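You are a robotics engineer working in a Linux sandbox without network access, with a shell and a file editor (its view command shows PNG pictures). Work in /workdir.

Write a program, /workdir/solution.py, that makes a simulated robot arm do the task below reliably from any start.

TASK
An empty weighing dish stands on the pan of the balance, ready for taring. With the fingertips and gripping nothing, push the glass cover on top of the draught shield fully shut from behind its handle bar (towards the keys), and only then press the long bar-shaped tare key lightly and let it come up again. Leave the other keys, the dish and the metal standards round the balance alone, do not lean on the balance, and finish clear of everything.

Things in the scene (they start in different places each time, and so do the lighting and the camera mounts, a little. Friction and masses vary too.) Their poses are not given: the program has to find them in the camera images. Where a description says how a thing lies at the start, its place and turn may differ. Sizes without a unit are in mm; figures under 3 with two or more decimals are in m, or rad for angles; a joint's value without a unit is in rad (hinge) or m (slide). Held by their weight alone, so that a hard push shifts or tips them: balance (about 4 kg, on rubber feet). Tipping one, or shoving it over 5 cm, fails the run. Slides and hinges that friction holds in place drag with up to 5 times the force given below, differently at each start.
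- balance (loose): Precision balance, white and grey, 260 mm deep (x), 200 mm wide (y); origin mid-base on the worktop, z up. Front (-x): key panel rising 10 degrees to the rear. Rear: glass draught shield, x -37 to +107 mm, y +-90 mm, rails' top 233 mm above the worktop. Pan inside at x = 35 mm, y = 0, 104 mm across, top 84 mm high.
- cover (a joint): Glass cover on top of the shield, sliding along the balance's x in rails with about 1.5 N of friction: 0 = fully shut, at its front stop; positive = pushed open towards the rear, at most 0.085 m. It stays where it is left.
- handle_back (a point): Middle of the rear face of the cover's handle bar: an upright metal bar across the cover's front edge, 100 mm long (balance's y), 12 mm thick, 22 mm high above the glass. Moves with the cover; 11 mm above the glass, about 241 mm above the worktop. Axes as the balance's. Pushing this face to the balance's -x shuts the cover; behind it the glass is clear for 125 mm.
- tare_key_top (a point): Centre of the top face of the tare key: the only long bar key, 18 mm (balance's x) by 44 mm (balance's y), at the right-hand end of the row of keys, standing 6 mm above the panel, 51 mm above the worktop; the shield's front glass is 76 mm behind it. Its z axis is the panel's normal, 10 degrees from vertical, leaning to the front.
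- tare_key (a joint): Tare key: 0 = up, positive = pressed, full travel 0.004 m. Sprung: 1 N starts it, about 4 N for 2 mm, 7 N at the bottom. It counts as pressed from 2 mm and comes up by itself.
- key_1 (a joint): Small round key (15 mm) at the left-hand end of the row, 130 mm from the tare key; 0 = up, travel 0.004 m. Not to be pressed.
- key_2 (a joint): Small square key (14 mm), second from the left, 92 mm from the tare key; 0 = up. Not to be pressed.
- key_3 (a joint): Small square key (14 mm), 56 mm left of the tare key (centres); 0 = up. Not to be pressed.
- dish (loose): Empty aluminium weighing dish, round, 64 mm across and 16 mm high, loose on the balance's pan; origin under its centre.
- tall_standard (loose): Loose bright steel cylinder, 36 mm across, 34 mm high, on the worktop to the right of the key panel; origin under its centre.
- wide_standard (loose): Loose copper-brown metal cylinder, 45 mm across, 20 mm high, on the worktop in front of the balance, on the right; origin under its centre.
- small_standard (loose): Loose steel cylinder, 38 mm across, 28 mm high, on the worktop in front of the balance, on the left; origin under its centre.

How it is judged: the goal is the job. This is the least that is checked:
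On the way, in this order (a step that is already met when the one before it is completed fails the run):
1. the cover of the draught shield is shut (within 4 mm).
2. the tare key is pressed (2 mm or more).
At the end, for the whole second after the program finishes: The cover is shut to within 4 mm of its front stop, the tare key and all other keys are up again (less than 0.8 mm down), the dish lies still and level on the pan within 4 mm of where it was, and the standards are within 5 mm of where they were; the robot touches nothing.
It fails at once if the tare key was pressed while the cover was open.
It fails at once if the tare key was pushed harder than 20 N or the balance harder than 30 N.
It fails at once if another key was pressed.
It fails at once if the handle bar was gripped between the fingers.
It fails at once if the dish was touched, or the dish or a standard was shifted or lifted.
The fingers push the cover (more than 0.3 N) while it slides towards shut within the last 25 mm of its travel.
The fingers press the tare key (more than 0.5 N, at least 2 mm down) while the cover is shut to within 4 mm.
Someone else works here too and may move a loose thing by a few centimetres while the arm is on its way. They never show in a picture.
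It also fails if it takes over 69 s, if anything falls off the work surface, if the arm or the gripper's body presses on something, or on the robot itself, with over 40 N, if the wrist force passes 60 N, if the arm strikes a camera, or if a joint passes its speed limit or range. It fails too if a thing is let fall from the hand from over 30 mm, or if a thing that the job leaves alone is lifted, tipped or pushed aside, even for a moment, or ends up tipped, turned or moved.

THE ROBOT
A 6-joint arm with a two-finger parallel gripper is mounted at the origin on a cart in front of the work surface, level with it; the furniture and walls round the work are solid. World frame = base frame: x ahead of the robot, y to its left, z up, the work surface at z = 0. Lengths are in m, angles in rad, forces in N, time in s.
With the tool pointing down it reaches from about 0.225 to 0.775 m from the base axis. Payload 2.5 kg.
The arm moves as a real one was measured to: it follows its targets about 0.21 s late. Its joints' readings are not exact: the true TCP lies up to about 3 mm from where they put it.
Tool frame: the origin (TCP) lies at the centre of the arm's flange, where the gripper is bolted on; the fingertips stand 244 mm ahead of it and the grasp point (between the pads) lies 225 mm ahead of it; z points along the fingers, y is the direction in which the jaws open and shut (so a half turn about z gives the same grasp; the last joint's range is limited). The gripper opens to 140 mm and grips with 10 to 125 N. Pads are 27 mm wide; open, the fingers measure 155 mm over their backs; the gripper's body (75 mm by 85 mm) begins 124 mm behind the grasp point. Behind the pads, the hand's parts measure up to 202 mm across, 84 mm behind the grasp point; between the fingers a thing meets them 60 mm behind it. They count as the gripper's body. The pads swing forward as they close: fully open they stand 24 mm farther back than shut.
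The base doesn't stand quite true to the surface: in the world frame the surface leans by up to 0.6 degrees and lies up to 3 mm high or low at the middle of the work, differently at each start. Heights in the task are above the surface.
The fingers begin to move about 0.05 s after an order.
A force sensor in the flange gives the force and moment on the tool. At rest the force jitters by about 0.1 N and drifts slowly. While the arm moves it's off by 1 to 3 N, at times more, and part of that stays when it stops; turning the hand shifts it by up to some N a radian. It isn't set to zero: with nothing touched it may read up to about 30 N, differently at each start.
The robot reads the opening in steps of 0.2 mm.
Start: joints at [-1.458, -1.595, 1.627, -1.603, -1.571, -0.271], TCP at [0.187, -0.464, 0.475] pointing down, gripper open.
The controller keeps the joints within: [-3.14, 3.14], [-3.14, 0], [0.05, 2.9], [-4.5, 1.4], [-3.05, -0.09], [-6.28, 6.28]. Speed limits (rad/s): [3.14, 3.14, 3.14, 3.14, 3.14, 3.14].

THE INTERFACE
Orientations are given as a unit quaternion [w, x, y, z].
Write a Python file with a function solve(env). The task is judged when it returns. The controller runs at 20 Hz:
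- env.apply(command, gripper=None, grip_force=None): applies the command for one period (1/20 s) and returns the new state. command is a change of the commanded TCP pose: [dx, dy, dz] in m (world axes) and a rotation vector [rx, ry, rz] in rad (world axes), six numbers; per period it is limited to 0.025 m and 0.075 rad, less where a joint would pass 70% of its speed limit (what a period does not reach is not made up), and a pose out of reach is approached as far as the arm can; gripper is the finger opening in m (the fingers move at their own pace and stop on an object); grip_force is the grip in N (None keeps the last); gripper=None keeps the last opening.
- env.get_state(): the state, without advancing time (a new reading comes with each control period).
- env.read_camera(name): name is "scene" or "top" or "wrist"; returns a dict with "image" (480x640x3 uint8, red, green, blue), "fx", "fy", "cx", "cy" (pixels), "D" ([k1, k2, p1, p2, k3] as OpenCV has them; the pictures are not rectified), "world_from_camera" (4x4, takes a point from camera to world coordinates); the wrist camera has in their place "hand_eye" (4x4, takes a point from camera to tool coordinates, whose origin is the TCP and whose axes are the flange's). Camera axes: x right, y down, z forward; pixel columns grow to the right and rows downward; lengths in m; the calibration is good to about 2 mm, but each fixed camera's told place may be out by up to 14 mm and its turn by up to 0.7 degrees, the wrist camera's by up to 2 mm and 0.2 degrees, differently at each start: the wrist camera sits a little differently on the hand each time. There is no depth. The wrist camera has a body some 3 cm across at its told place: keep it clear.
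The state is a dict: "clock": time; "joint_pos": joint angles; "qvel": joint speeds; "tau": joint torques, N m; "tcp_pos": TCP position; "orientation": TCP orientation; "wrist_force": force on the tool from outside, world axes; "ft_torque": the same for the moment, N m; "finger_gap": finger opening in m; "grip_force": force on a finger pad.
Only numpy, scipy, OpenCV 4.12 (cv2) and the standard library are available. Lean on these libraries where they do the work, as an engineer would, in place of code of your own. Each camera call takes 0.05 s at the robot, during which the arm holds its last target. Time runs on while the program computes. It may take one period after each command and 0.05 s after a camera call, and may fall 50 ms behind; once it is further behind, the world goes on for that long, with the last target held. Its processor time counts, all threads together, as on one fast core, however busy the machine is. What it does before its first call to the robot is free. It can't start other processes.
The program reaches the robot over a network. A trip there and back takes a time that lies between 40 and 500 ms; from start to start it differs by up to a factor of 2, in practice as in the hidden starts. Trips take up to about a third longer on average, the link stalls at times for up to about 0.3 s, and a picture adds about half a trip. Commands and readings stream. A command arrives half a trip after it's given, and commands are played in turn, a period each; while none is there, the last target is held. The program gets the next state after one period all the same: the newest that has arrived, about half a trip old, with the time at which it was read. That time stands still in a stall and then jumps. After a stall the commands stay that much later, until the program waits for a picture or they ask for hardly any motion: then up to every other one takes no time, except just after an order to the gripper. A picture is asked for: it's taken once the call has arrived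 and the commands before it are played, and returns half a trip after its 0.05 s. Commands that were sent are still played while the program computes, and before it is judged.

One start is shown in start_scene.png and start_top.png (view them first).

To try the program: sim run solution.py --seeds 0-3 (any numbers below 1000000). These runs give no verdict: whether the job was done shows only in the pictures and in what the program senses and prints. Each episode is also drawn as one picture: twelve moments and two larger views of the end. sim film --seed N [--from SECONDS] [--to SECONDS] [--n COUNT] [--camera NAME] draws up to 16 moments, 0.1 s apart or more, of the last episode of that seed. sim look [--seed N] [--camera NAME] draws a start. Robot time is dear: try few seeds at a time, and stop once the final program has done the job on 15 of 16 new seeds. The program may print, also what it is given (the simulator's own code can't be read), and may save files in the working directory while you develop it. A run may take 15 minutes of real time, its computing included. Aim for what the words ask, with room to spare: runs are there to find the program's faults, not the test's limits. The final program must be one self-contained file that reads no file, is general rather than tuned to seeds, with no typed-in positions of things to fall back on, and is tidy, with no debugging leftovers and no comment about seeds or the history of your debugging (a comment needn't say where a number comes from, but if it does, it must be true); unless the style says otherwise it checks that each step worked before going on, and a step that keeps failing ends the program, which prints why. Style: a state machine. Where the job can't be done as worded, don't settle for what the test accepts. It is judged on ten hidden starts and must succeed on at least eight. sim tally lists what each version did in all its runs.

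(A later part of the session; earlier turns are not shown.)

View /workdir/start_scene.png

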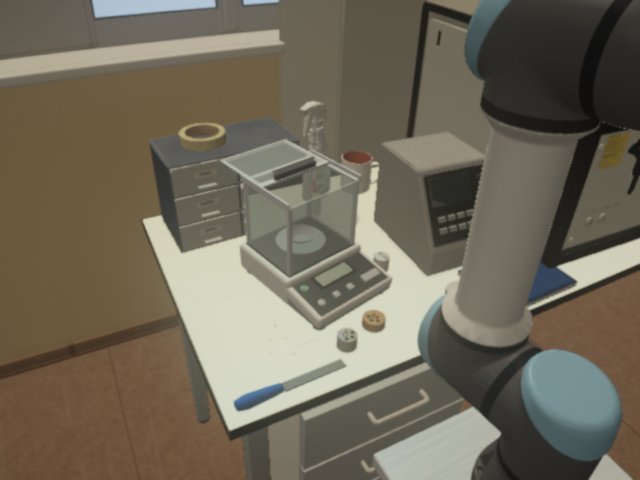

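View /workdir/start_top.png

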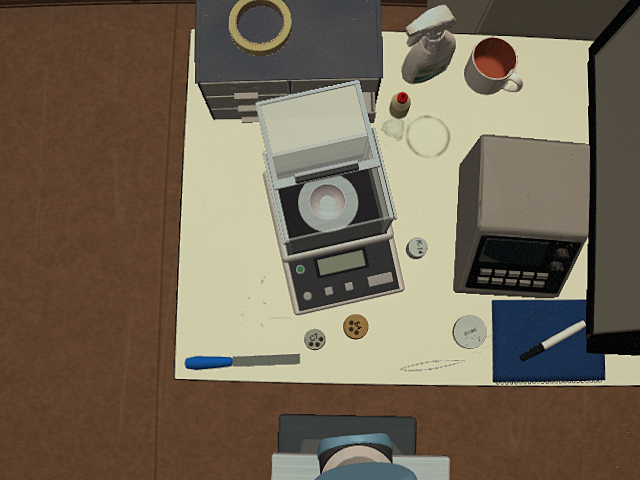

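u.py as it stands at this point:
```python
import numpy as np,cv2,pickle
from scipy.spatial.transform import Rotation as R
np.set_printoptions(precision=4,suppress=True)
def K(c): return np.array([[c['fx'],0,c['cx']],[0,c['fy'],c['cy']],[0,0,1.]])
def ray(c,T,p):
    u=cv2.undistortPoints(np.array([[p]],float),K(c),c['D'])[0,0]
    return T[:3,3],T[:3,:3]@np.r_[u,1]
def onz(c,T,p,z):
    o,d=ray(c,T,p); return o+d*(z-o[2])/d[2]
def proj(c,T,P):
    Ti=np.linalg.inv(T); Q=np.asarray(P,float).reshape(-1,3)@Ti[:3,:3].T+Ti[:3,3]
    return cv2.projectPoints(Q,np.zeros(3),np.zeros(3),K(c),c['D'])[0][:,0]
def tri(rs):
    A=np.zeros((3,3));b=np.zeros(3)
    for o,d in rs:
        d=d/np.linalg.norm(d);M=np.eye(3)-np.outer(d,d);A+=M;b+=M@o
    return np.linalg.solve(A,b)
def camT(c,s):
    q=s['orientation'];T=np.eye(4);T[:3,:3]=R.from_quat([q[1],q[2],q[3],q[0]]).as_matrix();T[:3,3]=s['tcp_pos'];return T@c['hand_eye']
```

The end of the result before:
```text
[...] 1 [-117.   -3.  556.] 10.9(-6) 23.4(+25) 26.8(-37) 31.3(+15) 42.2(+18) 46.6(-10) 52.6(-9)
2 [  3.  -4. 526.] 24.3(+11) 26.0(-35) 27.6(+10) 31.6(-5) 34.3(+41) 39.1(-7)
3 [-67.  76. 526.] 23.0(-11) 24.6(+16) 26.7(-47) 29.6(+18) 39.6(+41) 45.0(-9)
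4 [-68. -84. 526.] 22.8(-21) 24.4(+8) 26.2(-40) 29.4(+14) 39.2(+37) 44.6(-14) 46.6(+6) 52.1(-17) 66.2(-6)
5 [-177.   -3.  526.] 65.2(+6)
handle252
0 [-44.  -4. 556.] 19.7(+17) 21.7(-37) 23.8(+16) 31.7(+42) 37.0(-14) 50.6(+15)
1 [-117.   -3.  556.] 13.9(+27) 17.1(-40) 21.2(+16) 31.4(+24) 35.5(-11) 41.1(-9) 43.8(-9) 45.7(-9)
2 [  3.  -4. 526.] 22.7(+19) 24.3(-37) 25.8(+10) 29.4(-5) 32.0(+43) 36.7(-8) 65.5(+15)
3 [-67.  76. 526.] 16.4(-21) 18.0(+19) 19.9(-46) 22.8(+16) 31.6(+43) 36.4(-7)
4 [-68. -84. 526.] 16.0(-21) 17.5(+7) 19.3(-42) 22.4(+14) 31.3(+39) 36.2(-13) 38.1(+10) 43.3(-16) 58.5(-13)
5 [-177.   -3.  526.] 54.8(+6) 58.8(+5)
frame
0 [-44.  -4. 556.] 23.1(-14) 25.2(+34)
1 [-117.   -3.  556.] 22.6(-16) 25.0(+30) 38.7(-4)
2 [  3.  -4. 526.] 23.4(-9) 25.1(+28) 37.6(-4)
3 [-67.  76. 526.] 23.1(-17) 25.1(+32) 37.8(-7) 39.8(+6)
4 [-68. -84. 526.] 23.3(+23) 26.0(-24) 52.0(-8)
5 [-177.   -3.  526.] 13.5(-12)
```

```bash
cd /workdir; cat > vis.py <<'E'
import cv2
import numpy as np
from scipy.ndimage import gaussian_filter1d, map_coordinates
from scipy.optimize import least_squares
from scipy.spatial.transform import Rotation

MM = 1e-3

# ---- The balance's shape, in its own frame (m) ----
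PANEL_SLOPE = np.radians(10)
PANEL_UP = np.array([np.cos(PANEL_SLOPE), 0, np.sin(PANEL_SLOPE)])
PANEL_NORMAL = np.array([-np.sin(PANEL_SLOPE), 0, np.cos(PANEL_SLOPE)])
TARE_TOP = np.array([-113, -60, 51]) * MM
GLASS_TOP = 230 * MM
HANDLE_TOP = 252 * MM
HANDLE_THICKNESS = 12 * MM
HANDLE_BACK_SHUT = -21.5 * MM
COVER_TRAVEL = 85 * MM
X, Y, Z = np.eye(3)


def on_panel(u, y, height):
    """Point u mm up the panel from the row of keys, at y mm, height mm above the panel."""
    return TARE_TOP * [1, 0, 1] + (u * PANEL_UP + y * Y + (height - 6) * PANEL_NORMAL) * MM


# Bright patches on the dark panel, in mm: u, y, height, size along u, size along y.
PANEL_BARS = [(0, -60, 6, 18, 44), (0, -4, 6, 14, 14), (0, 32, 6, 14, 14), (43.3, 0, 1.5, 28, 82)]
PANEL_DISCS = [(0, 70, 6, 15), (47, 72.5, 2, 15.5)]
PANEL_FRONT, PANEL_REAR, PANEL_HALF_WIDTH = -24, 65, 90


def panel_edges():
    """Points on the panel's outlines, and the direction from dark to bright at each."""
    edges = []
    for u, y, h, du, dy in PANEL_BARS:
        for side in (-1, 1):
            for t in np.linspace(-1, 1, dy // 5 + 1) * (dy / 2 - 3.5):
                edges.append((on_panel(u + side * du / 2, y + t, h), -side * PANEL_UP))
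            for t in np.linspace(-1, 1, du // 5 + 1) * (du / 2 - 3.5):
                edges.append((on_panel(u + t, y + side * dy / 2, h), -side * Y))
    for u, y, h, size in PANEL_DISCS:
        for a in np.arange(8) * np.pi / 4:
            c, s = np.cos(a), np.sin(a)
            edges.append((on_panel(u + c * size / 2, y + s * size / 2, h), -c * PANEL_UP - s * Y))
    for y in np.linspace(-80, 80, 17):
        edges.append((on_panel(PANEL_FRONT, y, 0.5), -PANEL_UP))
    for side in (-1, 1):
        for u in np.linspace(-18, 54, 13):
            edges.append((on_panel(u, side * PANEL_HALF_WIDTH, 0.5), side * Y))
    points, directions = zip(*edges)
    return np.array(points), np.array(directions)


EDGE_POINTS, EDGE_DIRECTIONS = panel_edges()


class Pose:
    """The balance's frame in the world, from x, y, z, yaw, pitch and roll."""

    def __init__(self, values):
        self.values = np.array(values, float)
        self.origin, self.yaw = self.values[:3], self.values[3]
        self.rotation = Rotation.from_euler("ZYX", self.values[3:])

    def to_world(self, points):
        return self.origin + self.rotation.apply(points)

    def to_local(self, points):
        return self.rotation.apply(points - self.origin, inverse=True)


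class View:
    """A grey picture with the calibration and place of the camera that took it."""

    def __init__(self, shot, world_from_camera):
        self.grey = cv2.cvtColor(shot["image"], cv2.COLOR_RGB2GRAY).astype(np.float32)
        self.focal = np.array([shot["fx"], shot["fy"]])
        self.matrix = np.array([[shot["fx"], 0, shot["cx"]], [0, shot["fy"], shot["cy"]], [0, 0, 1]])
        self.distortion = np.asarray(shot["D"], float)
        self.centre, self.axes = world_from_camera[:3, 3], world_from_camera[:3, :3]

    def project(self, points):
        local = (points.reshape(-1, 3) - self.centre) @ self.axes
        pixels, _ = cv2.projectPoints(local, np.zeros(3), np.zeros(3), self.matrix, self.distortion)
        return pixels.reshape(points.shape[:-1] + (2,))

    def at_pixels(self, pixels):
        return map_coordinates(self.grey, [pixels[..., 1], pixels[..., 0]], order=1, mode="nearest")

    def at_points(self, points):
        return self.at_pixels(self.project(points))


def panel_template(cell):
    """The key panel seen from above (rows along x, columns along y), its mask, and its middle."""
    middle = on_panel((PANEL_FRONT + PANEL_REAR) / 2, 0, 0)
    half = int(115 * MM / cell)
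    axis = np.arange(-half, half + 1) * cell / MM
    x, y = np.meshgrid(axis, axis, indexing="ij")
    u = (PANEL_FRONT + PANEL_REAR) / 2 + x / np.cos(PANEL_SLOPE)

    def panel(rim):
        return (u > PANEL_FRONT - rim) & (u < PANEL_REAR) & (abs(y) < PANEL_HALF_WIDTH + rim)

    image = np.where(panel(0), 0.0, 1.0)
    for u0, y0, _, du, dy in PANEL_BARS:
        image[(abs(u - u0) < du / 2) & (abs(y - y0) < dy / 2)] = 0.6
    for u0, y0, _, size in PANEL_DISCS:
        image[np.hypot(u - u0, y - y0) < size / 2] = 0.6
    return cv2.GaussianBlur(image.astype(np.float32), (0, 0), 0.8), panel(7).astype(np.float32), middle


def search_panel(view, centre, reach, yaws):
    """Rough pose of the balance, and its score, by matching the panel on a plan of the picture."""
    cell = 2.5 * MM
    template, mask, middle = panel_template(cell)
    half = template.shape[0] // 2
    count = int(reach / cell) + half
    axis = np.arange(-count, count + 1) * cell
    x, y = np.meshgrid(centre[0] + axis, centre[1] + axis, indexing="ij")
    plan = view.at_points(np.dstack([x, y, np.full_like(x, middle[2])]))
    best = (-1.0, None)
    for yaw in yaws:
        turn = cv2.getRotationMatrix2D((half, half), np.degrees(yaw), 1)
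        scores = cv2.matchTemplate(plan, cv2.warpAffine(template, turn, template.shape), cv2.TM_CCOEFF_NORMED,
                                   mask=cv2.warpAffine(mask, turn, mask.shape, flags=cv2.INTER_NEAREST))
        scores[~(abs(scores) <= 1)] = 0
        _, score, _, (column, row) = cv2.minMaxLoc(scores)
        if score > best[0]:
            found = np.array([x[row + half, 0], y[0, column + half], middle[2]])
            best = (score, Pose([*(found - Rotation.from_euler("z", yaw).apply(middle)), yaw, 0, 0]))
    return best


def find_edges(view, points, directions, reach):
    """Strongest dark-to-bright step near each projected point: pixel, normal and contrast."""
    pixels = view.project(points)
    normals = view.project(points + directions * MM) - pixels
    normals /= np.linalg.norm(normals, axis=1, keepdims=True)
    step = 0.25
    offsets = np.arange(-reach - step, reach + 1.5 * step, step)
    wide = np.r_[offsets[0] - step * np.arange(8, 0, -1), offsets, offsets[-1] + step * np.arange(1, 9)]
    lines = pixels[:, None] + wide[None, :, None] * normals[:, None]
    across = normals[:, None, ::-1] * [1, -1]
    profiles = np.mean([view.at_pixels(lines + k * across) for k in (-1, 0, 1)], axis=0)
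    slopes = gaussian_filter1d(profiles, 0.7 / step, axis=1, order=1)[:, 8:-8] / step
    peak = 1 + np.argmax(slopes[:, 1:-1], axis=1)
    a, b, c = (slopes[np.arange(len(peak)), peak + k] for k in (-1, 0, 1))
    shift = offsets[peak] + step * np.clip(0.5 * (c - a) / np.maximum(2 * b - a - c, 1e-6), -1, 1)
    return pixels + shift[:, None] * normals, normals, np.where((b >= a) & (b >= c), b, 0)


def fit_panel(view, pose):
    """Refine the pose on the panel's outlines; returns it with the share of outline that fits."""
    values = np.r_[pose.values[:4], 0.0]      # the last is how far bright patches bleed out, in pixels

    def as_pose(v):
        return Pose([*v[:4], *pose.values[4:]])

    for reach in (5, 3, 2):
        now = as_pose(values)
        pixels, normals, contrast = find_edges(
            view, now.to_world(EDGE_POINTS), now.rotation.apply(EDGE_DIRECTIONS), reach)
        seen = contrast > 5
        if seen.mean() < 0.4:
            return pose, 0.0

        def misses(v):
            error = view.project(as_pose(v).to_world(EDGE_POINTS[seen])) - pixels[seen]
            return np.sum(error * normals[seen], axis=1) - v[4]

        fit = least_squares(misses, values, loss="cauchy", f_scale=reach / 6,
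                            x_scale=[MM, MM, MM, 0.01, 1], max_nfev=15)
        values = fit.x
    print('   fit',values,np.sqrt(np.median(fit.fun**2)))
    return as_pose(values), np.sum(abs(fit.fun) < 0.7) / len(EDGE_POINTS)


def find_handle(view, pose):
    """x of the handle bar's rear face in the balance's frame, from its shaded front face, and the contrast."""
    fronts = HANDLE_BACK_SHUT - HANDLE_THICKNESS + np.arange(-10 * MM, COVER_TRAVEL + 10 * MM, 0.25 * MM)

    def line(dx, z, ys):
        x, y = np.meshgrid(fronts + dx * MM, np.array(ys) * MM, indexing="ij")
        points = np.stack([x, y, np.full_like(x, z)], axis=-1).reshape(-1, 3)
        return view.at_points(pose.to_world(points)).reshape(x.shape)

    along, beyond = np.linspace(-42, 42, 15), [-68, -64, -60, 60, 64, 68]
    face = np.median(line(1.5, (GLASS_TOP + HANDLE_TOP) / 2, along), axis=1)
    top = np.median(line(7.5, HANDLE_TOP, along), axis=1)
    frame = np.median(line(4, GLASS_TOP, beyond), axis=1)
    contrast = np.minimum(top, frame) - face
    best = np.argmax(contrast)
    out=[]
    for dx,z,sg in ((0,GLASS_TOP,-1),(5,HANDLE_TOP,1),(-3.4,GLASS_TOP,-1)):
        prof=np.median(line(dx,z,along if dx>=0 else beyond),axis=1)
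        d=sg*gaussian_filter1d(prof,2,order=1)*4
        near=abs(fronts-fronts[best])<4*MM
        k=np.argmax(d*near); out.append((round((fronts[k]+HANDLE_THICKNESS)*1e3,2),round(d[k])))
    print('   handle',out)
    return fronts[best] + HANDLE_THICKNESS, contrast[best]
E
cat > a3.py <<'E'
from u import *
from vis import *
import time
o=pickle.load(open('d/p0.pkl','rb'));t=o['top']
t0=time.process_time()
sc,p0=search_panel(View(t,t['world_from_camera']),(.5,0),.4,np.radians(np.arange(-60,61,4)));print(sc,p0.values,time.process_time()-t0)
for i in range(1,7):
    c=dict(t,image=cv2.imread(f'pics/look_{i}.png')[:,:,::-1].copy());sc,p=search_panel(View(c,t['world_from_camera']),(.5,0),.4,np.radians(np.arange(-60,61,4)));print(i,sc,p.values)
pics,log=pickle.load(open('d/p1.pkl','rb'))
for c,s in pics:
    v=View(c,camT(c,s));t0=time.process_time()
    sc,p=search_panel(v,p0.to_world(on_panel(20,0,0)),.08,p0.yaw+np.radians(np.arange(-15,16,3)));t1=time.process_time()
    p,sh=fit_panel(v,p);t2=time.process_time()
    print(sc,sh,p.to_world(TARE_TOP),find_handle(v,p),t1-t0,t2-t1,time.process_time()-t2)
E
python3 a3.py
```

```text
0.888424277305603 [ 0.574   0.1036  0.     -0.0698  0.      0.    ] 0.8004540579999999
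1 0.8886308073997498 [ 0.574   0.1036  0.     -0.0698  0.      0.    ]
2 0.8748816847801208 [ 0.531   0.1144  0.     -0.4887  0.      0.    ]
3 0.8739473819732666 [0.544  0.0339 0.     0.0698 0.     0.    ]
4 0.8142626881599426 [ 0.5248  0.2159  0.     -0.2094  0.      0.    ]
5 0.8207303285598755 [ 0.5515  0.0736  0.     -0.0698  0.      0.    ]
6 0.8360328078269958 [ 0.5459  0.0797  0.     -0.1396  0.      0.    ]
   fit [ 0.5855  0.084  -0.0037 -0.0916 -0.1308] 0.10627657777359517
   handle [(np.float64(39.0), 33), (np.float64(39.5), 38), (np.float64(39.25), 16)]
0.929317831993103 0.9806451612903225 [0.4675 0.0346 0.0473] (np.float64(0.03825000000000006), np.float32(89.87127)) 0.04993370800000019 0.01978816899999991 0.006871612999999499
   fit [ 0.5861  0.0841 -0.0031 -0.0935 -0.1336] 0.13608378759672407
   handle [(np.float64(21.0), 26), (np.float64(21.0), 27), (np.float64(16.5), 1)]
0.9325821399688721 0.9870967741935484 [0.468  0.0349 0.0479] (np.float64(0.020250000000000042), np.float32(74.772064)) 0.045778475999999735 0.015809796000000098 0.006210633000000243
   fit [ 0.5851  0.0835 -0.0038 -0.0914 -0.2112] 0.16270564483122588
   handle [(np.float64(6.75), 1), (np.float64(6.75), 39), (np.float64(8.75), 1)]
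0.8744014501571655 0.9032258064516129 [0.4671 0.0341 0.0472] (np.float64(0.005750000000000029), np.float32(89.7793)) 0.04429171700000012 0.01792578699999936 0.0062700520000005255
   fit [ 0.5858  0.0835 -0.004  -0.0932 -0.1219] 0.10480072296734858
   handle [(np.float64(39.5), 45), (np.float64(39.5), 42), (np.float64(38.25), 1)]
0.9264358282089233 0.9806451612903225 [0.4677 0.0343 0.047 ] (np.float64(0.03825000000000006), np.float32(101.87648)) 0.044784237000000005 0.017117686999999826 0.00713256299999987
   fit [ 0.5855  0.0843 -0.0034 -0.0909 -0.1203] 0.102120176609079
   handle [(np.float64(-29.25), 1), (np.float64(-30.75), 31), (np.float64(-26.0), 28)]
0.9273707270622253 0.9806451612903225 [0.4675 0.0348 0.0476] (np.float64(-0.027), np.float32(60.758698)) 0.04777126799999998 0.016767686999999754 0.006930181999999618
   fit [ 0.5864  0.0844 -0.0025 -0.0939 -0.1146] 0.1376175293335427
   handle [(np.float64(-1.0), 3), (np.float64(-0.5), 2), (np.float64(2.75), 1)]
0.9158746004104614 1.0 [0.4683 0.0353 0.0485] (np.float64(0.0012500000000000254), np.float32(5.5711374)) 0.04798323800000048 0.0167169859999996 0.007220703000000661
   fit [ 0.5868  0.0844 -0.0019 -0.0941 -0.1075] 0.180447626115331
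   handle [(np.float64(-6.0), 3), (np.float64(-2.25), 4), (np.float64(-7.5), 12)]
0.8969413638114929 0.9419354838709677 [0.4686 0.0352 0.0491] (np.float64(-0.00449999999999998), np.float32(5.6108227)) 0.04677929900000066 0.018775876999999497 0.006807492000000082
   fit [ 0.5859  0.0842 -0.0005 -0.0939 -0.1159] 0.23726015182065424
   handle [(np.float64(-11.75), 1), (np.float64(-16.0), 1), (np.float64(-12.75), 1)]
0.7642807960510254 0.7483870967741936 [0.4677 0.0351 0.0505] (np.float64(-0.013999999999999988), np.float32(3.7159824)) 0.0493847590000005 0.02077910799999927 0.00726843300000013
   fit [ 0.5856  0.0843 -0.0006 -0.0927 -0.1656] 0.2158490011960185
   handle [(np.float64(21.75), 1), (np.float64(20.25), 2), (np.float64(21.5), 8)]
0.6239480972290039 0.5741935483870968 [0.4675 0.035  0.0504] (np.float64(0.022000000000000044), np.float32(5.930505)) 0.04975658900000024 0.020995838000000155 0.006914132999999545
   fit [ 0.5865  0.0843 -0.0012 -0.0942 -0.0718] 0.14972132765718918
   handle [(np.float64(49.0), 2), (np.float64(54.75), 1), (np.float64(49.75), 2)]
0.8950904607772827 0.9096774193548387 [0.4683 0.0352 0.0498] (np.float64(0.052500000000000074), np.float32(5.016408)) 0.04808139899999997 0.01926340699999951 0.006619472999999765
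```

```bash
cd /workdir; python3 - <<'E'
s=open('vis.py').read()
s=s.replace("    print('   fit',values,np.sqrt(np.median(fit.fun**2)))\n","")
s=s[:s.index("def find_handle")]
s+='''def find_handle(view, pose):
    """x of the handle bar's rear face in the balance's frame, or None.

    The bar shows as a shaded front face, 100 mm long, under a bright top and on a bright frame.
    """
    step = 0.25 * MM
    fronts = HANDLE_BACK_SHUT - HANDLE_THICKNESS + np.arange(-10 * MM, COVER_TRAVEL + 10 * MM, step)

    def line(behind, z, ys):
        x, y = np.meshgrid(fronts + behind * MM, ys * MM, indexing="ij")
        points = np.stack([x, y, np.full_like(x, z)], axis=-1).reshape(-1, 3)
        return view.at_points(pose.to_world(points)).reshape(x.shape)

    along, beyond = np.linspace(-44, 44, 23), np.outer([-1, 1], np.linspace(55, 71, 5)).ravel()
    face = np.percentile(line(1.5, (GLASS_TOP + HANDLE_TOP) / 2, along), 90, axis=1)
    top = np.percentile(line(7.5, HANDLE_TOP, along), 25, axis=1)
    frame = np.percentile(line(4, GLASS_TOP, beyond), 10, axis=1)
    bright = np.minimum(top, frame)
    contrast = (bright - face) / (bright + 10)
    best = np.argmax(contrast)
    if contrast[best] < 0.2:
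        return None
    top_edge = gaussian_filter1d(np.median(line(5.2, HANDLE_TOP, along), axis=1), 2, order=1)
    return fronts[np.argmax(top_edge * (abs(fronts - fronts[best]) < 4 * MM))] + HANDLE_THICKNESS
'''
open('vis.py','w').write(s)
E
python3 a3.py | tail -10
cat > ctl.py <<'E'


# ---- The arm ----
PERIOD = 0.05
FINGER_LENGTH = 244 * MM
PAD_HALF_WIDTH = 13.5 * MM


class StepFailed(Exception):
    """A step did not work; `resume` is the state from which to try again."""

    def __init__(self, reason, resume):
        super().__init__(reason)
        self.resume = resume


def hand_rotation(yaw, lean=0.0):
    """Fingers down, jaws along the balance's y, wrist camera on the keys' side, leaning to the front."""
    return Rotation.from_euler("ZY", [yaw, np.pi - lean])


class Arm:
    """Streams targets for the shut fingertips and keeps the newest reading."""

    def __init__(self, env):
        self.env = env
        self.state = env.get_state()
        self.tip, self.rotation = self.read_tip(), self.read_rotation()

    def read_rotation(self):
        return Rotation.from_quat(self.state["orientation"], scalar_first=True)

    def read_tip(self):
        return self.state["tcp_pos"] + self.read_rotation().apply(FINGER_LENGTH * Z)

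    def step(self, tip=None, rotation=None, gripper=None):
        tip = self.tip if tip is None else tip
        rotation = self.rotation if rotation is None else rotation
        shift = tip - self.tip - rotation.apply(FINGER_LENGTH * Z) + self.rotation.apply(FINGER_LENGTH * Z)
        self.state = self.env.apply(np.r_[shift, (rotation * self.rotation.inv()).as_rotvec()], gripper=gripper)
        self.tip, self.rotation = tip, rotation

    def move(self, tip, rotation=None, speed=0.2, force_limit=None):
        """Smooth straight move at a mean `speed`. Returns False if the force changed by over `force_limit`."""
        start, facing, zero = self.tip, self.rotation, self.state["wrist_force"]
        turn = np.zeros(3) if rotation is None else (rotation * facing.inv()).as_rotvec()
        distance = np.linalg.norm(tip - start)
        count = int(max(distance / speed, np.linalg.norm(turn) / 0.6, 2.2 * np.sqrt(distance), 0.2) / PERIOD)
        for u in 0.5 - 0.5 * np.cos(np.pi * np.arange(1, count + 1) / count):
            self.step(start + u * (tip - start), Rotation.from_rotvec(u * turn) * facing)
            if force_limit and np.linalg.norm(self.state["wrist_force"] - zero) > force_limit:
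                return False
        return True

    def settle(self, tolerance=0.3 * MM):
        """Hold until the readings show the arm at its target."""
        for _ in range(int(2.5 / PERIOD)):
            self.step()
            if np.linalg.norm(self.read_tip() - self.tip) < tolerance and max(abs(self.state["qvel"])) < 0.01:
                return True
        return False

    def mean_force(self, count=5):
        forces = []
        for _ in range(count):
            self.step()
            forces.append(self.state["wrist_force"])
        return np.mean(forces, axis=0)

    def wrist_view(self):
        self.settle()
        shot = self.env.read_camera("wrist")
        self.state = self.env.get_state()
        world_from_tool = np.eye(4)
        world_from_tool[:3, :3], world_from_tool[:3, 3] = self.read_rotation().as_matrix(), self.state["tcp_pos"]
        return View(shot, world_from_tool @ shot["hand_eye"])
E
cat vis.py ctl.py > p2.py; cat >> p2.py <<'E'
import pickle
def solve(env):
    np.set_printoptions(precision=4,suppress=True)
    arm=Arm(env); log=[]; views=[]
    st=arm.step
    def step(*a,**k):
        st(*a,**k); log.append((arm.tip,arm.read_tip(),arm.state))
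    arm.step=step
    t=env.read_camera('top'); sc,pose=search_panel(View(t,t['world_from_camera']),(.5,0),.4,np.radians(np.arange(-60,61,5)))
    def look():
        nonlocal pose
        v=arm.wrist_view(); views.append((v.__dict__,pose.values))
        sc,p=search_panel(v,pose.to_world(on_panel(20,0,0)),.08,pose.yaw+np.radians(np.arange(-15,16,3)))
        a,b=fit_panel(v,p),fit_panel(v,pose); pose=max(a,b,key=lambda r:r[1])[0]; h=find_handle(v,pose)
        print(len(log),arm.state['clock'],round(sc,2),round(a[1],2),round(b[1],2),pose.values,h,pose.to_local(arm.read_tip())); return h
    arm.step(gripper=0)
    arm.move(np.array([.17,-.28,.38]),hand_rotation(np.radians(85)),.25)
    arm.move(np.array([.32,-.02,.38]),hand_rotation(np.radians(35)),.25)
    arm.move(pose.to_world([.055,0,.32]),hand_rotation(pose.yaw),.25); h=look()
    arm.move(pose.to_world([h+.024,0,.275]),hand_rotation(pose.yaw)); h=look()
    arm.move(pose.to_world([h+.024,0,.24]),speed=.04,force_limit=6); h=look(); z=arm.mean_force()
    arm.move(pose.to_world([HANDLE_BACK_SHUT+.0135+.012,0,.24]),speed=.02,force_limit=14); arm.settle(.002); h=look()
    d=-pose.rotation.apply(X); a=len(log); fs=[]
    for i in range(320):
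        arm.step(arm.tip+d*.00005); f=-(arm.state['wrist_force']-z)@d; fs.append(f)
        if i>50 and f>np.median(fs[20:50])+4: break
    arm.mean_force(16); b=len(log)
    for i in range(a,b,3): print(i,round(log[i][2]['clock'],2),pose.to_local(log[i][0])[0].round(5),pose.to_local(log[i][1])[0].round(5),pose.rotation.apply(log[i][2]['wrist_force']-z,inverse=True).round(2))
    arm.move(arm.tip-d*.005,speed=.02); look()
    arm.move(arm.tip+Z*.045)
    arm.move(pose.to_world(TARE_TOP+PANEL_NORMAL*.235),hand_rotation(pose.yaw,PANEL_SLOPE))
    arm.move(pose.to_world(TARE_TOP+PANEL_NORMAL*.07)); look()
    arm.move(pose.to_world(TARE_TOP+PANEL_NORMAL*.008),hand_rotation(pose.yaw,PANEL_SLOPE),.06); look(); z=arm.mean_force()
    d=-pose.rotation.apply(PANEL_NORMAL); a=len(log)
    for i in range(220):
        arm.step(arm.tip+d*.000075); f=-(arm.state['wrist_force']-z)@d
        if f>4.8: break
    arm.mean_force(16); arm.move(arm.tip-d*.01,speed=.02); arm.settle(); b=len(log)
    for i in range(a,b,3): print(i,round(log[i][2]['clock'],2),((pose.to_local(log[i][0])-TARE_TOP)@PANEL_NORMAL).round(5),((pose.to_local(log[i][1])-TARE_TOP)@PANEL_NORMAL).round(5),(-(log[i][2]['wrist_force']-z)@d).round(2))
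    arm.move(arm.tip-d*.1); arm.settle()
    pickle.dump((log,views),open('d/p2.pkl','wb'))
E
sim run p2.py --seeds 2
```

```text
0.929317831993103 0.9806451612903225 [0.4675 0.0346 0.0473] 0.03925000000000006 0.04800845900000006 0.018539526999999723 0.006900693000000402
0.9325821399688721 0.9870967741935484 [0.468  0.0349 0.0479] None 0.0447404459999996 0.015654206999999865 0.00476134100000003
0.8744014501571655 0.9032258064516129 [0.4671 0.0341 0.0472] 0.03950000000000006 0.04487426699999997 0.01796899700000054 0.006737062000000016
0.9264358282089233 0.9806451612903225 [0.4677 0.0343 0.047 ] 0.03925000000000006 0.04522806700000004 0.016337956000000098 0.006675852999999954
0.9273707270622253 0.9806451612903225 [0.4675 0.0348 0.0476] None 0.04513669799999942 0.016790566000000062 0.0049148310000006745
0.9158746004104614 1.0 [0.4683 0.0353 0.0485] None 0.045688966000000164 0.01713754699999992 0.004976211999999869
0.8969413638114929 0.9419354838709677 [0.4686 0.0352 0.0491] None 0.044613217000000205 0.017516847000000446 0.004855741999999275
0.7642807960510254 0.7483870967741936 [0.4677 0.0351 0.0505] None 0.04579082800000034 0.019067136999999512 0.005039502000000695
0.6239480972290039 0.5741935483870968 [0.4675 0.035  0.0504] None 0.04581372799999972 0.020350588000000336 0.005051751999999965
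0.8950904607772827 0.9096774193548387 [0.4683 0.0352 0.0498] None 0.04611385800000001 0.01747033699999978 0.005016512000000084
seed 2: ran (51.68 s, 1.09 s of it while the program computed)
  peaks (forces smoothed over 0.04 s; joint_speed as a share of its limit): {'wrist_N': 9.26, 'joint_speed': 0.63}
  printed:
    100 5.975 0.92 0.98 0.98 [ 0.5536  0.1122 -0.0037 -0.4689  0.      0.    ] 0.04850000000000007 [0.0616 0.0097 0.3237]
    122 7.475 0.9 0.99 0.99 [ 0.5535  0.1118 -0.0034 -0.468   0.      0.    ] 0.04850000000000007 [0.0724 0.0003 0.2748]
    150 9.2417 0.71 0.88 0.88 [ 0.5534  0.1118 -0.0031 -0.4671  0.      0.    ] 0.04850000000000007 [0.0726 0.0001 0.2397]
    278 16.0083 0.92 0.95 0.95 [ 0.5534  0.1117 -0.0029 -0.4708  0.      0.    ] -0.006749999999999982 [0.0046 0.0003 0.2398]
    278 16.13 0.00387 0.00459 [ 7.28  2.82 -5.43]
    281 16.28 0.00372 0.00458 [ 7.19  3.02 -5.64]
    284 16.43 0.00357 0.00455 [ 7.33  2.77 -5.37]
    287 16.58 0.00342 0.00439 [ 7.15  2.97 -5.23]
    290 16.73 0.00327 0.00429 [ 7.15  2.78 -5.52]
    293 16.79 0.00312 0.00423 [ 7.4   2.82 -5.51]
    296 17.04 0.00297 0.00398 [ 7.34  2.68 -5.57]
    299 17.18 0.00282 0.00389 [ 6.98  2.56 -5.68]
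    302 17.32 0.00267 0.00372 [ 7.15  2.95 -5.66]
    305 17.48 0.00252 0.00354 [ 7.22  3.02 -5.85]
    308 17.62 0.00237 0.00338 [ 7.34  2.76 -5.68]
    311 17.77 0.00222 0.00327 [ 7.33  2.71 -5.61]
    314 17.93 0.00207 0.0031 [ 7.09  2.77 -5.52]
    317 18.09 0.00192 0.00293 [ 7.47  2.87 -5.6 ]
    320 18.23 0.00177 0.00278 [ 7.35  2.98 -5.29]
    323 18.39 0.00162 0.00262 [ 7.    3.28 -5.51]
    326 18.52 0.00147 0.00252 [ 6.95  3.2  -5.41]
    329 18.69 0.00132 0.00233 [ 7.22  2.95 -5.27]
    332 18.82 0.00117 0.0022 [ 7.21  3.15 -5.42]
    335 18.97 0.00102 0.00202 [ 7.05  3.52 -5.43]
    338 19.13 0.00087 0.0019 [ 6.92  3.38 -5.45]
    341 19.28 0.00072 0.00177 [ 6.7   3.36 -5.47]
    344 19.44 0.00057 0.00163 [ 7.5   3.22 -5.65]
    347 19.59 0.00042 0.00148 [ 6.76  2.9  -5.54]
    350 19.74 0.00027 0.00131 [ 6.92  3.08 -5.49]
    353 19.88 0.00012 0.00118 [ 6.88  3.19 -5.33]
    356 20.04 -3e-05 0.00101 [ 7.12  3.24 -5.67]
    359 20.19 -0.00018 0.00087 [ 7.11  3.26 -5.83]
    362 20.33 -0.00033 0.00071 [ 7.19  3.15 -5.62]
    365 20.49 -0.00048 0.00058 [ 7.04  3.19 -5.91]
    368 20.63 -0.00063 0.00041 [ 6.87  3.14 -5.52]
    371 20.79 -0.00078 0.00027 [ 7.    3.3  -5.88]
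    374 20.93 -0.00093 9e-05 [ 7.24  3.34 -5.77]
    377 21.08 -0.00108 -3e-05 [ 7.14  3.5  -5.82]
    380 21.24 -0.00123 -0.00023 [ 6.92  3.25 -5.69]
    383 21.38 -0.00138 -0.00036 [ 7.15  3.33 -5.88]
    386 21.52 -0.00153 -0.0005 [ 7.01  3.1  -5.66]
    389 21.66 -0.00168 -0.00063 [ 7.32  3.16 -5.57]
    392 21.83 -0.00183 -0.00083 [ 7.47  3.13 -5.85]
    395 21.98 -0.00198 -0.00096 [ 7.48  2.98 -5.67]
    398 22.13 -0.00213 -0.00112 [ 7.44  2.93 -5.51]
    401 22.27 -0.00228 -0.00126 [ 7.35  2.93 -5.14]
    404 22.43 -0.00243 -0.0014 [ 7.31  2.79 -5.72]
    407 22.57 -0.00258 -0.00155 [ 7.45  2.7  -5.61]
    410 22.74 -0.00273 -0.00174 [ 7.44  2.65 -5.44]
    413 22.87 -0.00288 -0.00183 [ 7.57  2.9  -5.49]
    416 23.03 -0.00303 -0.00201 [ 7.5   2.86 -5.43]
    419 23.18 -0.00318 -0.00217 [ 7.35  3.01 -5.18]
    422 23.32 -0.00333 -0.00228 [ 7.25  2.85 -5.42]
    425 23.48 -0.00348 -0.00247 [ 7.15  2.7  -5.16]
    428 23.63 -0.00363 -0.00262 [ 7.1   2.67 -5.08]
    431 23.79 -0.00378 -0.00277 [ 6.93  2.91 -4.96]
    434 23.94 -0.00393 -0.0029 [ 7.25  2.47 -4.98]
    437 24.07 -0.00408 -0.00304 [ 7.26  2.87 -4.92]
    440 24.23 -0.00423 -0.00319 [ 7.33  2.96 -4.91]
    443 24.38 -0.00438 -0.00336 [ 7.53  3.   -5.07]
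    446 24.52 -0.00453 -0.0035 [ 7.27  2.83 -5.08]
    449 24.68 -0.00468 -0.00366 [ 7.51  2.78 -4.85]
    452 24.82 -0.00483 -0.00381 [ 7.29  2.78 -4.89]
    455 24.99 -0.00498 -0.00402 [ 7.25  3.03 -4.95]
    458 25.06 -0.00513 -0.00404 [ 7.48  2.76 -5.09]
    461 25.29 -0.00528 -0.00427 [ 7.38  2.93 -5.58]
    464 25.44 -0.00543 -0.00444 [ 7.24  3.02 -5.27]
    467 25.58 -0.00558 -0.00456 [ 7.35  2.93 -5.1 ]
    470 25.74 -0.00573 -0.00472 [ 7.24  2.89 -4.95]
    473 25.89 -0.00588 -0.00485 [ 7.39  3.13 -5.29]
    476 26.04 -0.00603 -0.005 [ 7.43  2.92 -5.31]
    479 26.18 -0.00618 -0.00515 [ 7.56  2.69 -5.26]
    482 26.33 -0.00633 -0.00531 [ 7.19  2.84 -5.2 ]
    485 26.37 -0.00648 -0.00531 [ 7.4   2.68 -5.65]
    488 26.63 -0.00663 -0.0056 [ 7.44  2.5  -5.37]
    491 26.78 -0.00678 -0.00572 [ 7.52  2.29 -5.41]
    494 26.92 -0.00693 -0.00589 [ 7.26  2.33 -5.27]
    497 27.08 -0.00708 -0.00605 [ 7.29  2.51 -5.46]
    500 27.23 -0.00723 -0.0062 [ 7.28  2.32 -5.17]
    503 27.39 -0.00738 -0.00638 [ 7.03  2.51 -5.68]
    506 27.53 -0.00753 -0.00652 [ 7.41  2.09 -5.54]
    509 27.68 -0.00768 -0.00666 [ 7.59  2.46 -5.13]
    512 27.84 -0.00783 -0.00683 [ 7.12  2.69 -5.58]
    515 27.99 -0.00798 -0.00694 [ 7.15  2.96 -5.34]
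    518 28.13 -0.00813 -0.00714 [ 7.32  2.79 -5.4 ]
    521 28.28 -0.00828 -0.00725 [ 7.13  2.62 -5.39]
    524 28.36 -0.00843 -0.00731 [ 7.2   2.85 -5.42]
    527 28.57 -0.00858 -0.00754 [ 7.47  2.7  -5.15]
    530 28.74 -0.00873 -0.00769 [ 7.74  3.04 -5.03]
    533 28.89 -0.00888 -0.00782 [ 7.79  3.06 -5.34]
    536 29.04 -0.00903 -0.008 [ 7.49  2.89 -5.07]
    539 29.16 -0.00918 -0.00815 [ 7.94  3.05 -5.34]
    542 29.34 -0.00933 -0.00832 [ 7.65  2.91 -5.27]
    545 29.48 -0.00948 -0.00845 [ 7.37  2.62 -5.08]
    548 29.64 -0.00963 -0.00857 [ 7.33  2.82 -5.16]
    551 29.78 -0.00978 -0.00875 [ 7.23  2.87 -5.18]
    554 29.94 -0.00993 -0.0089 [ 7.13  2.65 -5.26]
    557 30.08 -0.01008 -0.00903 [ 6.92  2.61 -5.2 ]
    560 30.23 -0.01023 -0.00917 [ 7.13  2.74 -5.21]
    563 30.39 -0.01038 -0.00937 [ 7.31  3.17 -5.09]
    566 30.54 -0.01053 -0.00951 [ 7.22  2.83 -5.6 ]
    569 30.63 -0.01068 -0.00958 [ 6.8   2.64 -5.36]
    572 30.63 -0.01083 -0.00958 [ 6.8   2.64 -5.36]
    575 30.99 -0.01098 -0.00987 [ 7.4   2.58 -5.69]
    578 31.12 -0.01113 -0.00996 [ 7.33  2.69 -5.57]
    581 31.27 -0.01128 -0.01018 [ 7.53  2.82 -5.37]
    584 31.43 -0.01143 -0.01038 [ 7.29  3.03 -5.34]
    587 31.58 -0.01158 -0.01054 [ 7.27  2.9  -5.39]
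    590 31.73 -0.01173 -0.01066 [ 7.05  3.21 -5.3 ]
    593 31.88 -0.01188 -0.01085 [ 7.32  3.41 -5.47]
    596 32.04 -0.01203 -0.01102 [ 7.1  3.2 -5.4]
    599 32.19 -0.01208 -0.01116 [ 7.38  3.42 -5.72]
    602 32.33 -0.01208 -0.01132 [ 7.28  3.34 -5.56]
    605 32.48 -0.01208 -0.01139 [ 7.1   3.26 -5.4 ]
    608 32.62 -0.01208 -0.01139 [ 6.96  2.79 -5.5 ]
    611 32.79 -0.01208 -0.01141 [ 7.03  3.18 -5.64]
    629 33.8917 0.92 0.92 0.92 [ 0.5536  0.1115 -0.0027 -0.4725  0.      0.    ] -0.022749999999999996 [-0.0074  0.0001  0.2397]
    688 37.2083 0.77 0.65 0.65 [ 0.5535  0.111  -0.0003 -0.4751  0.      0.    ] None [-0.1251 -0.0598  0.1175]
    721 39.2167 0.58 0.48 0.48 [ 0.5533  0.1108 -0.0001 -0.474   0.      0.    ] None [-0.1144 -0.0596  0.0588]
    726 39.62 0.00778 0.00786 -0.06
    729 39.77 0.00755 0.00787 -0.1
    732 39.91 0.00733 0.00778 0.06
    735 40.07 0.0071 0.00761 0.14
    738 40.23 0.00688 0.00741 0.05
    741 40.37 0.00665 0.0072 -0.41
    744 40.52 0.00643 0.00692 -0.13
    747 40.64 0.0062 0.00677 0.07
    750 40.82 0.00598 0.00653 0.04
    753 40.98 0.00575 0.00631 -0.28
    756 41.11 0.00553 0.00606 -0.21
    759 41.27 0.0053 0.00585 -0.08
    762 41.42 0.00508 0.00565 -0.17
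    765 41.57 0.00485 0.00541 -0.4
    768 41.73 0.00463 0.00522 0.02
    771 41.87 0.0044 0.00498 -0.27
    774 42.02 0.00418 0.00471 -0.12
    777 42.17 0.00395 0.0045 -0.05
    780 42.32 0.00373 0.0043 0.01
    783 42.45 0.0035 0.00406 0.52
    786 42.62 0.00328 0.00386 0.26
    789 42.77 0.00305 0.00362 0.18
    792 42.91 0.00283 0.0034 0.57
    795 43.07 0.0026 0.00316 0.31
    798 43.22 0.00238 0.00293 0.01
    801 43.37 0.00215 0.0027 -0.14
    804 43.52 0.00193 0.00246 0.18
    807 43.67 0.0017 0.00226 0.09
    810 43.8 0.00148 0.00209 0.21
    813 43.8 0.00125 0.00209 0.21
    816 44.1 0.00103 0.00166 0.14
    819 44.27 0.0008 0.00142 0.02
    822 44.41 0.00058 0.00113 0.16
    825 44.58 0.00035 0.00086 0.2
    828 44.72 0.00013 0.00069 0.05
    831 44.86 -0.0001 0.00047 -0.02
    834 45.02 -0.00032 0.00023 0.35
    837 45.17 -0.00055 8e-05 1.03
    840 45.32 -0.00077 -0.00017 1.44
    843 45.45 -0.001 -0.00036 1.7
    846 45.62 -0.00122 -0.00062 2.1
    849 45.76 -0.00145 -0.0008 2.28
    852 45.92 -0.00167 -0.00103 2.33
    855 46.08 -0.0019 -0.0013 2.66
    858 46.22 -0.00212 -0.00147 3.2
    861 46.38 -0.00235 -0.00171 3.48
    864 46.52 -0.00257 -0.00192 3.42
    867 46.67 -0.0028 -0.00215 4.01
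    870 46.82 -0.00302 -0.00234 4.16
    873 46.97 -0.00325 -0.00257 4.59
    876 47.12 -0.00347 -0.00277 4.84
    879 47.26 -0.00347 -0.00298 5.19
    882 47.42 -0.00347 -0.00318 5.44
    885 47.55 -0.00347 -0.00326 5.8
    888 47.73 -0.00347 -0.00328 6.01
    891 47.88 -0.00347 -0.00329 5.86
    894 48.02 -0.0023 -0.00328 5.73
    897 48.17 0.0024 -0.00326 5.64
    900 48.31 0.00623 -0.00241 3.67
    903 48.48 0.00653 0.00112 -0.39
    906 48.62 0.00653 0.00443 -0.83
    909 48.75 0.00653 0.00587 -0.89
seed 2 drawn, picture: /workdir/pics/film_3_2.png
1 run
```

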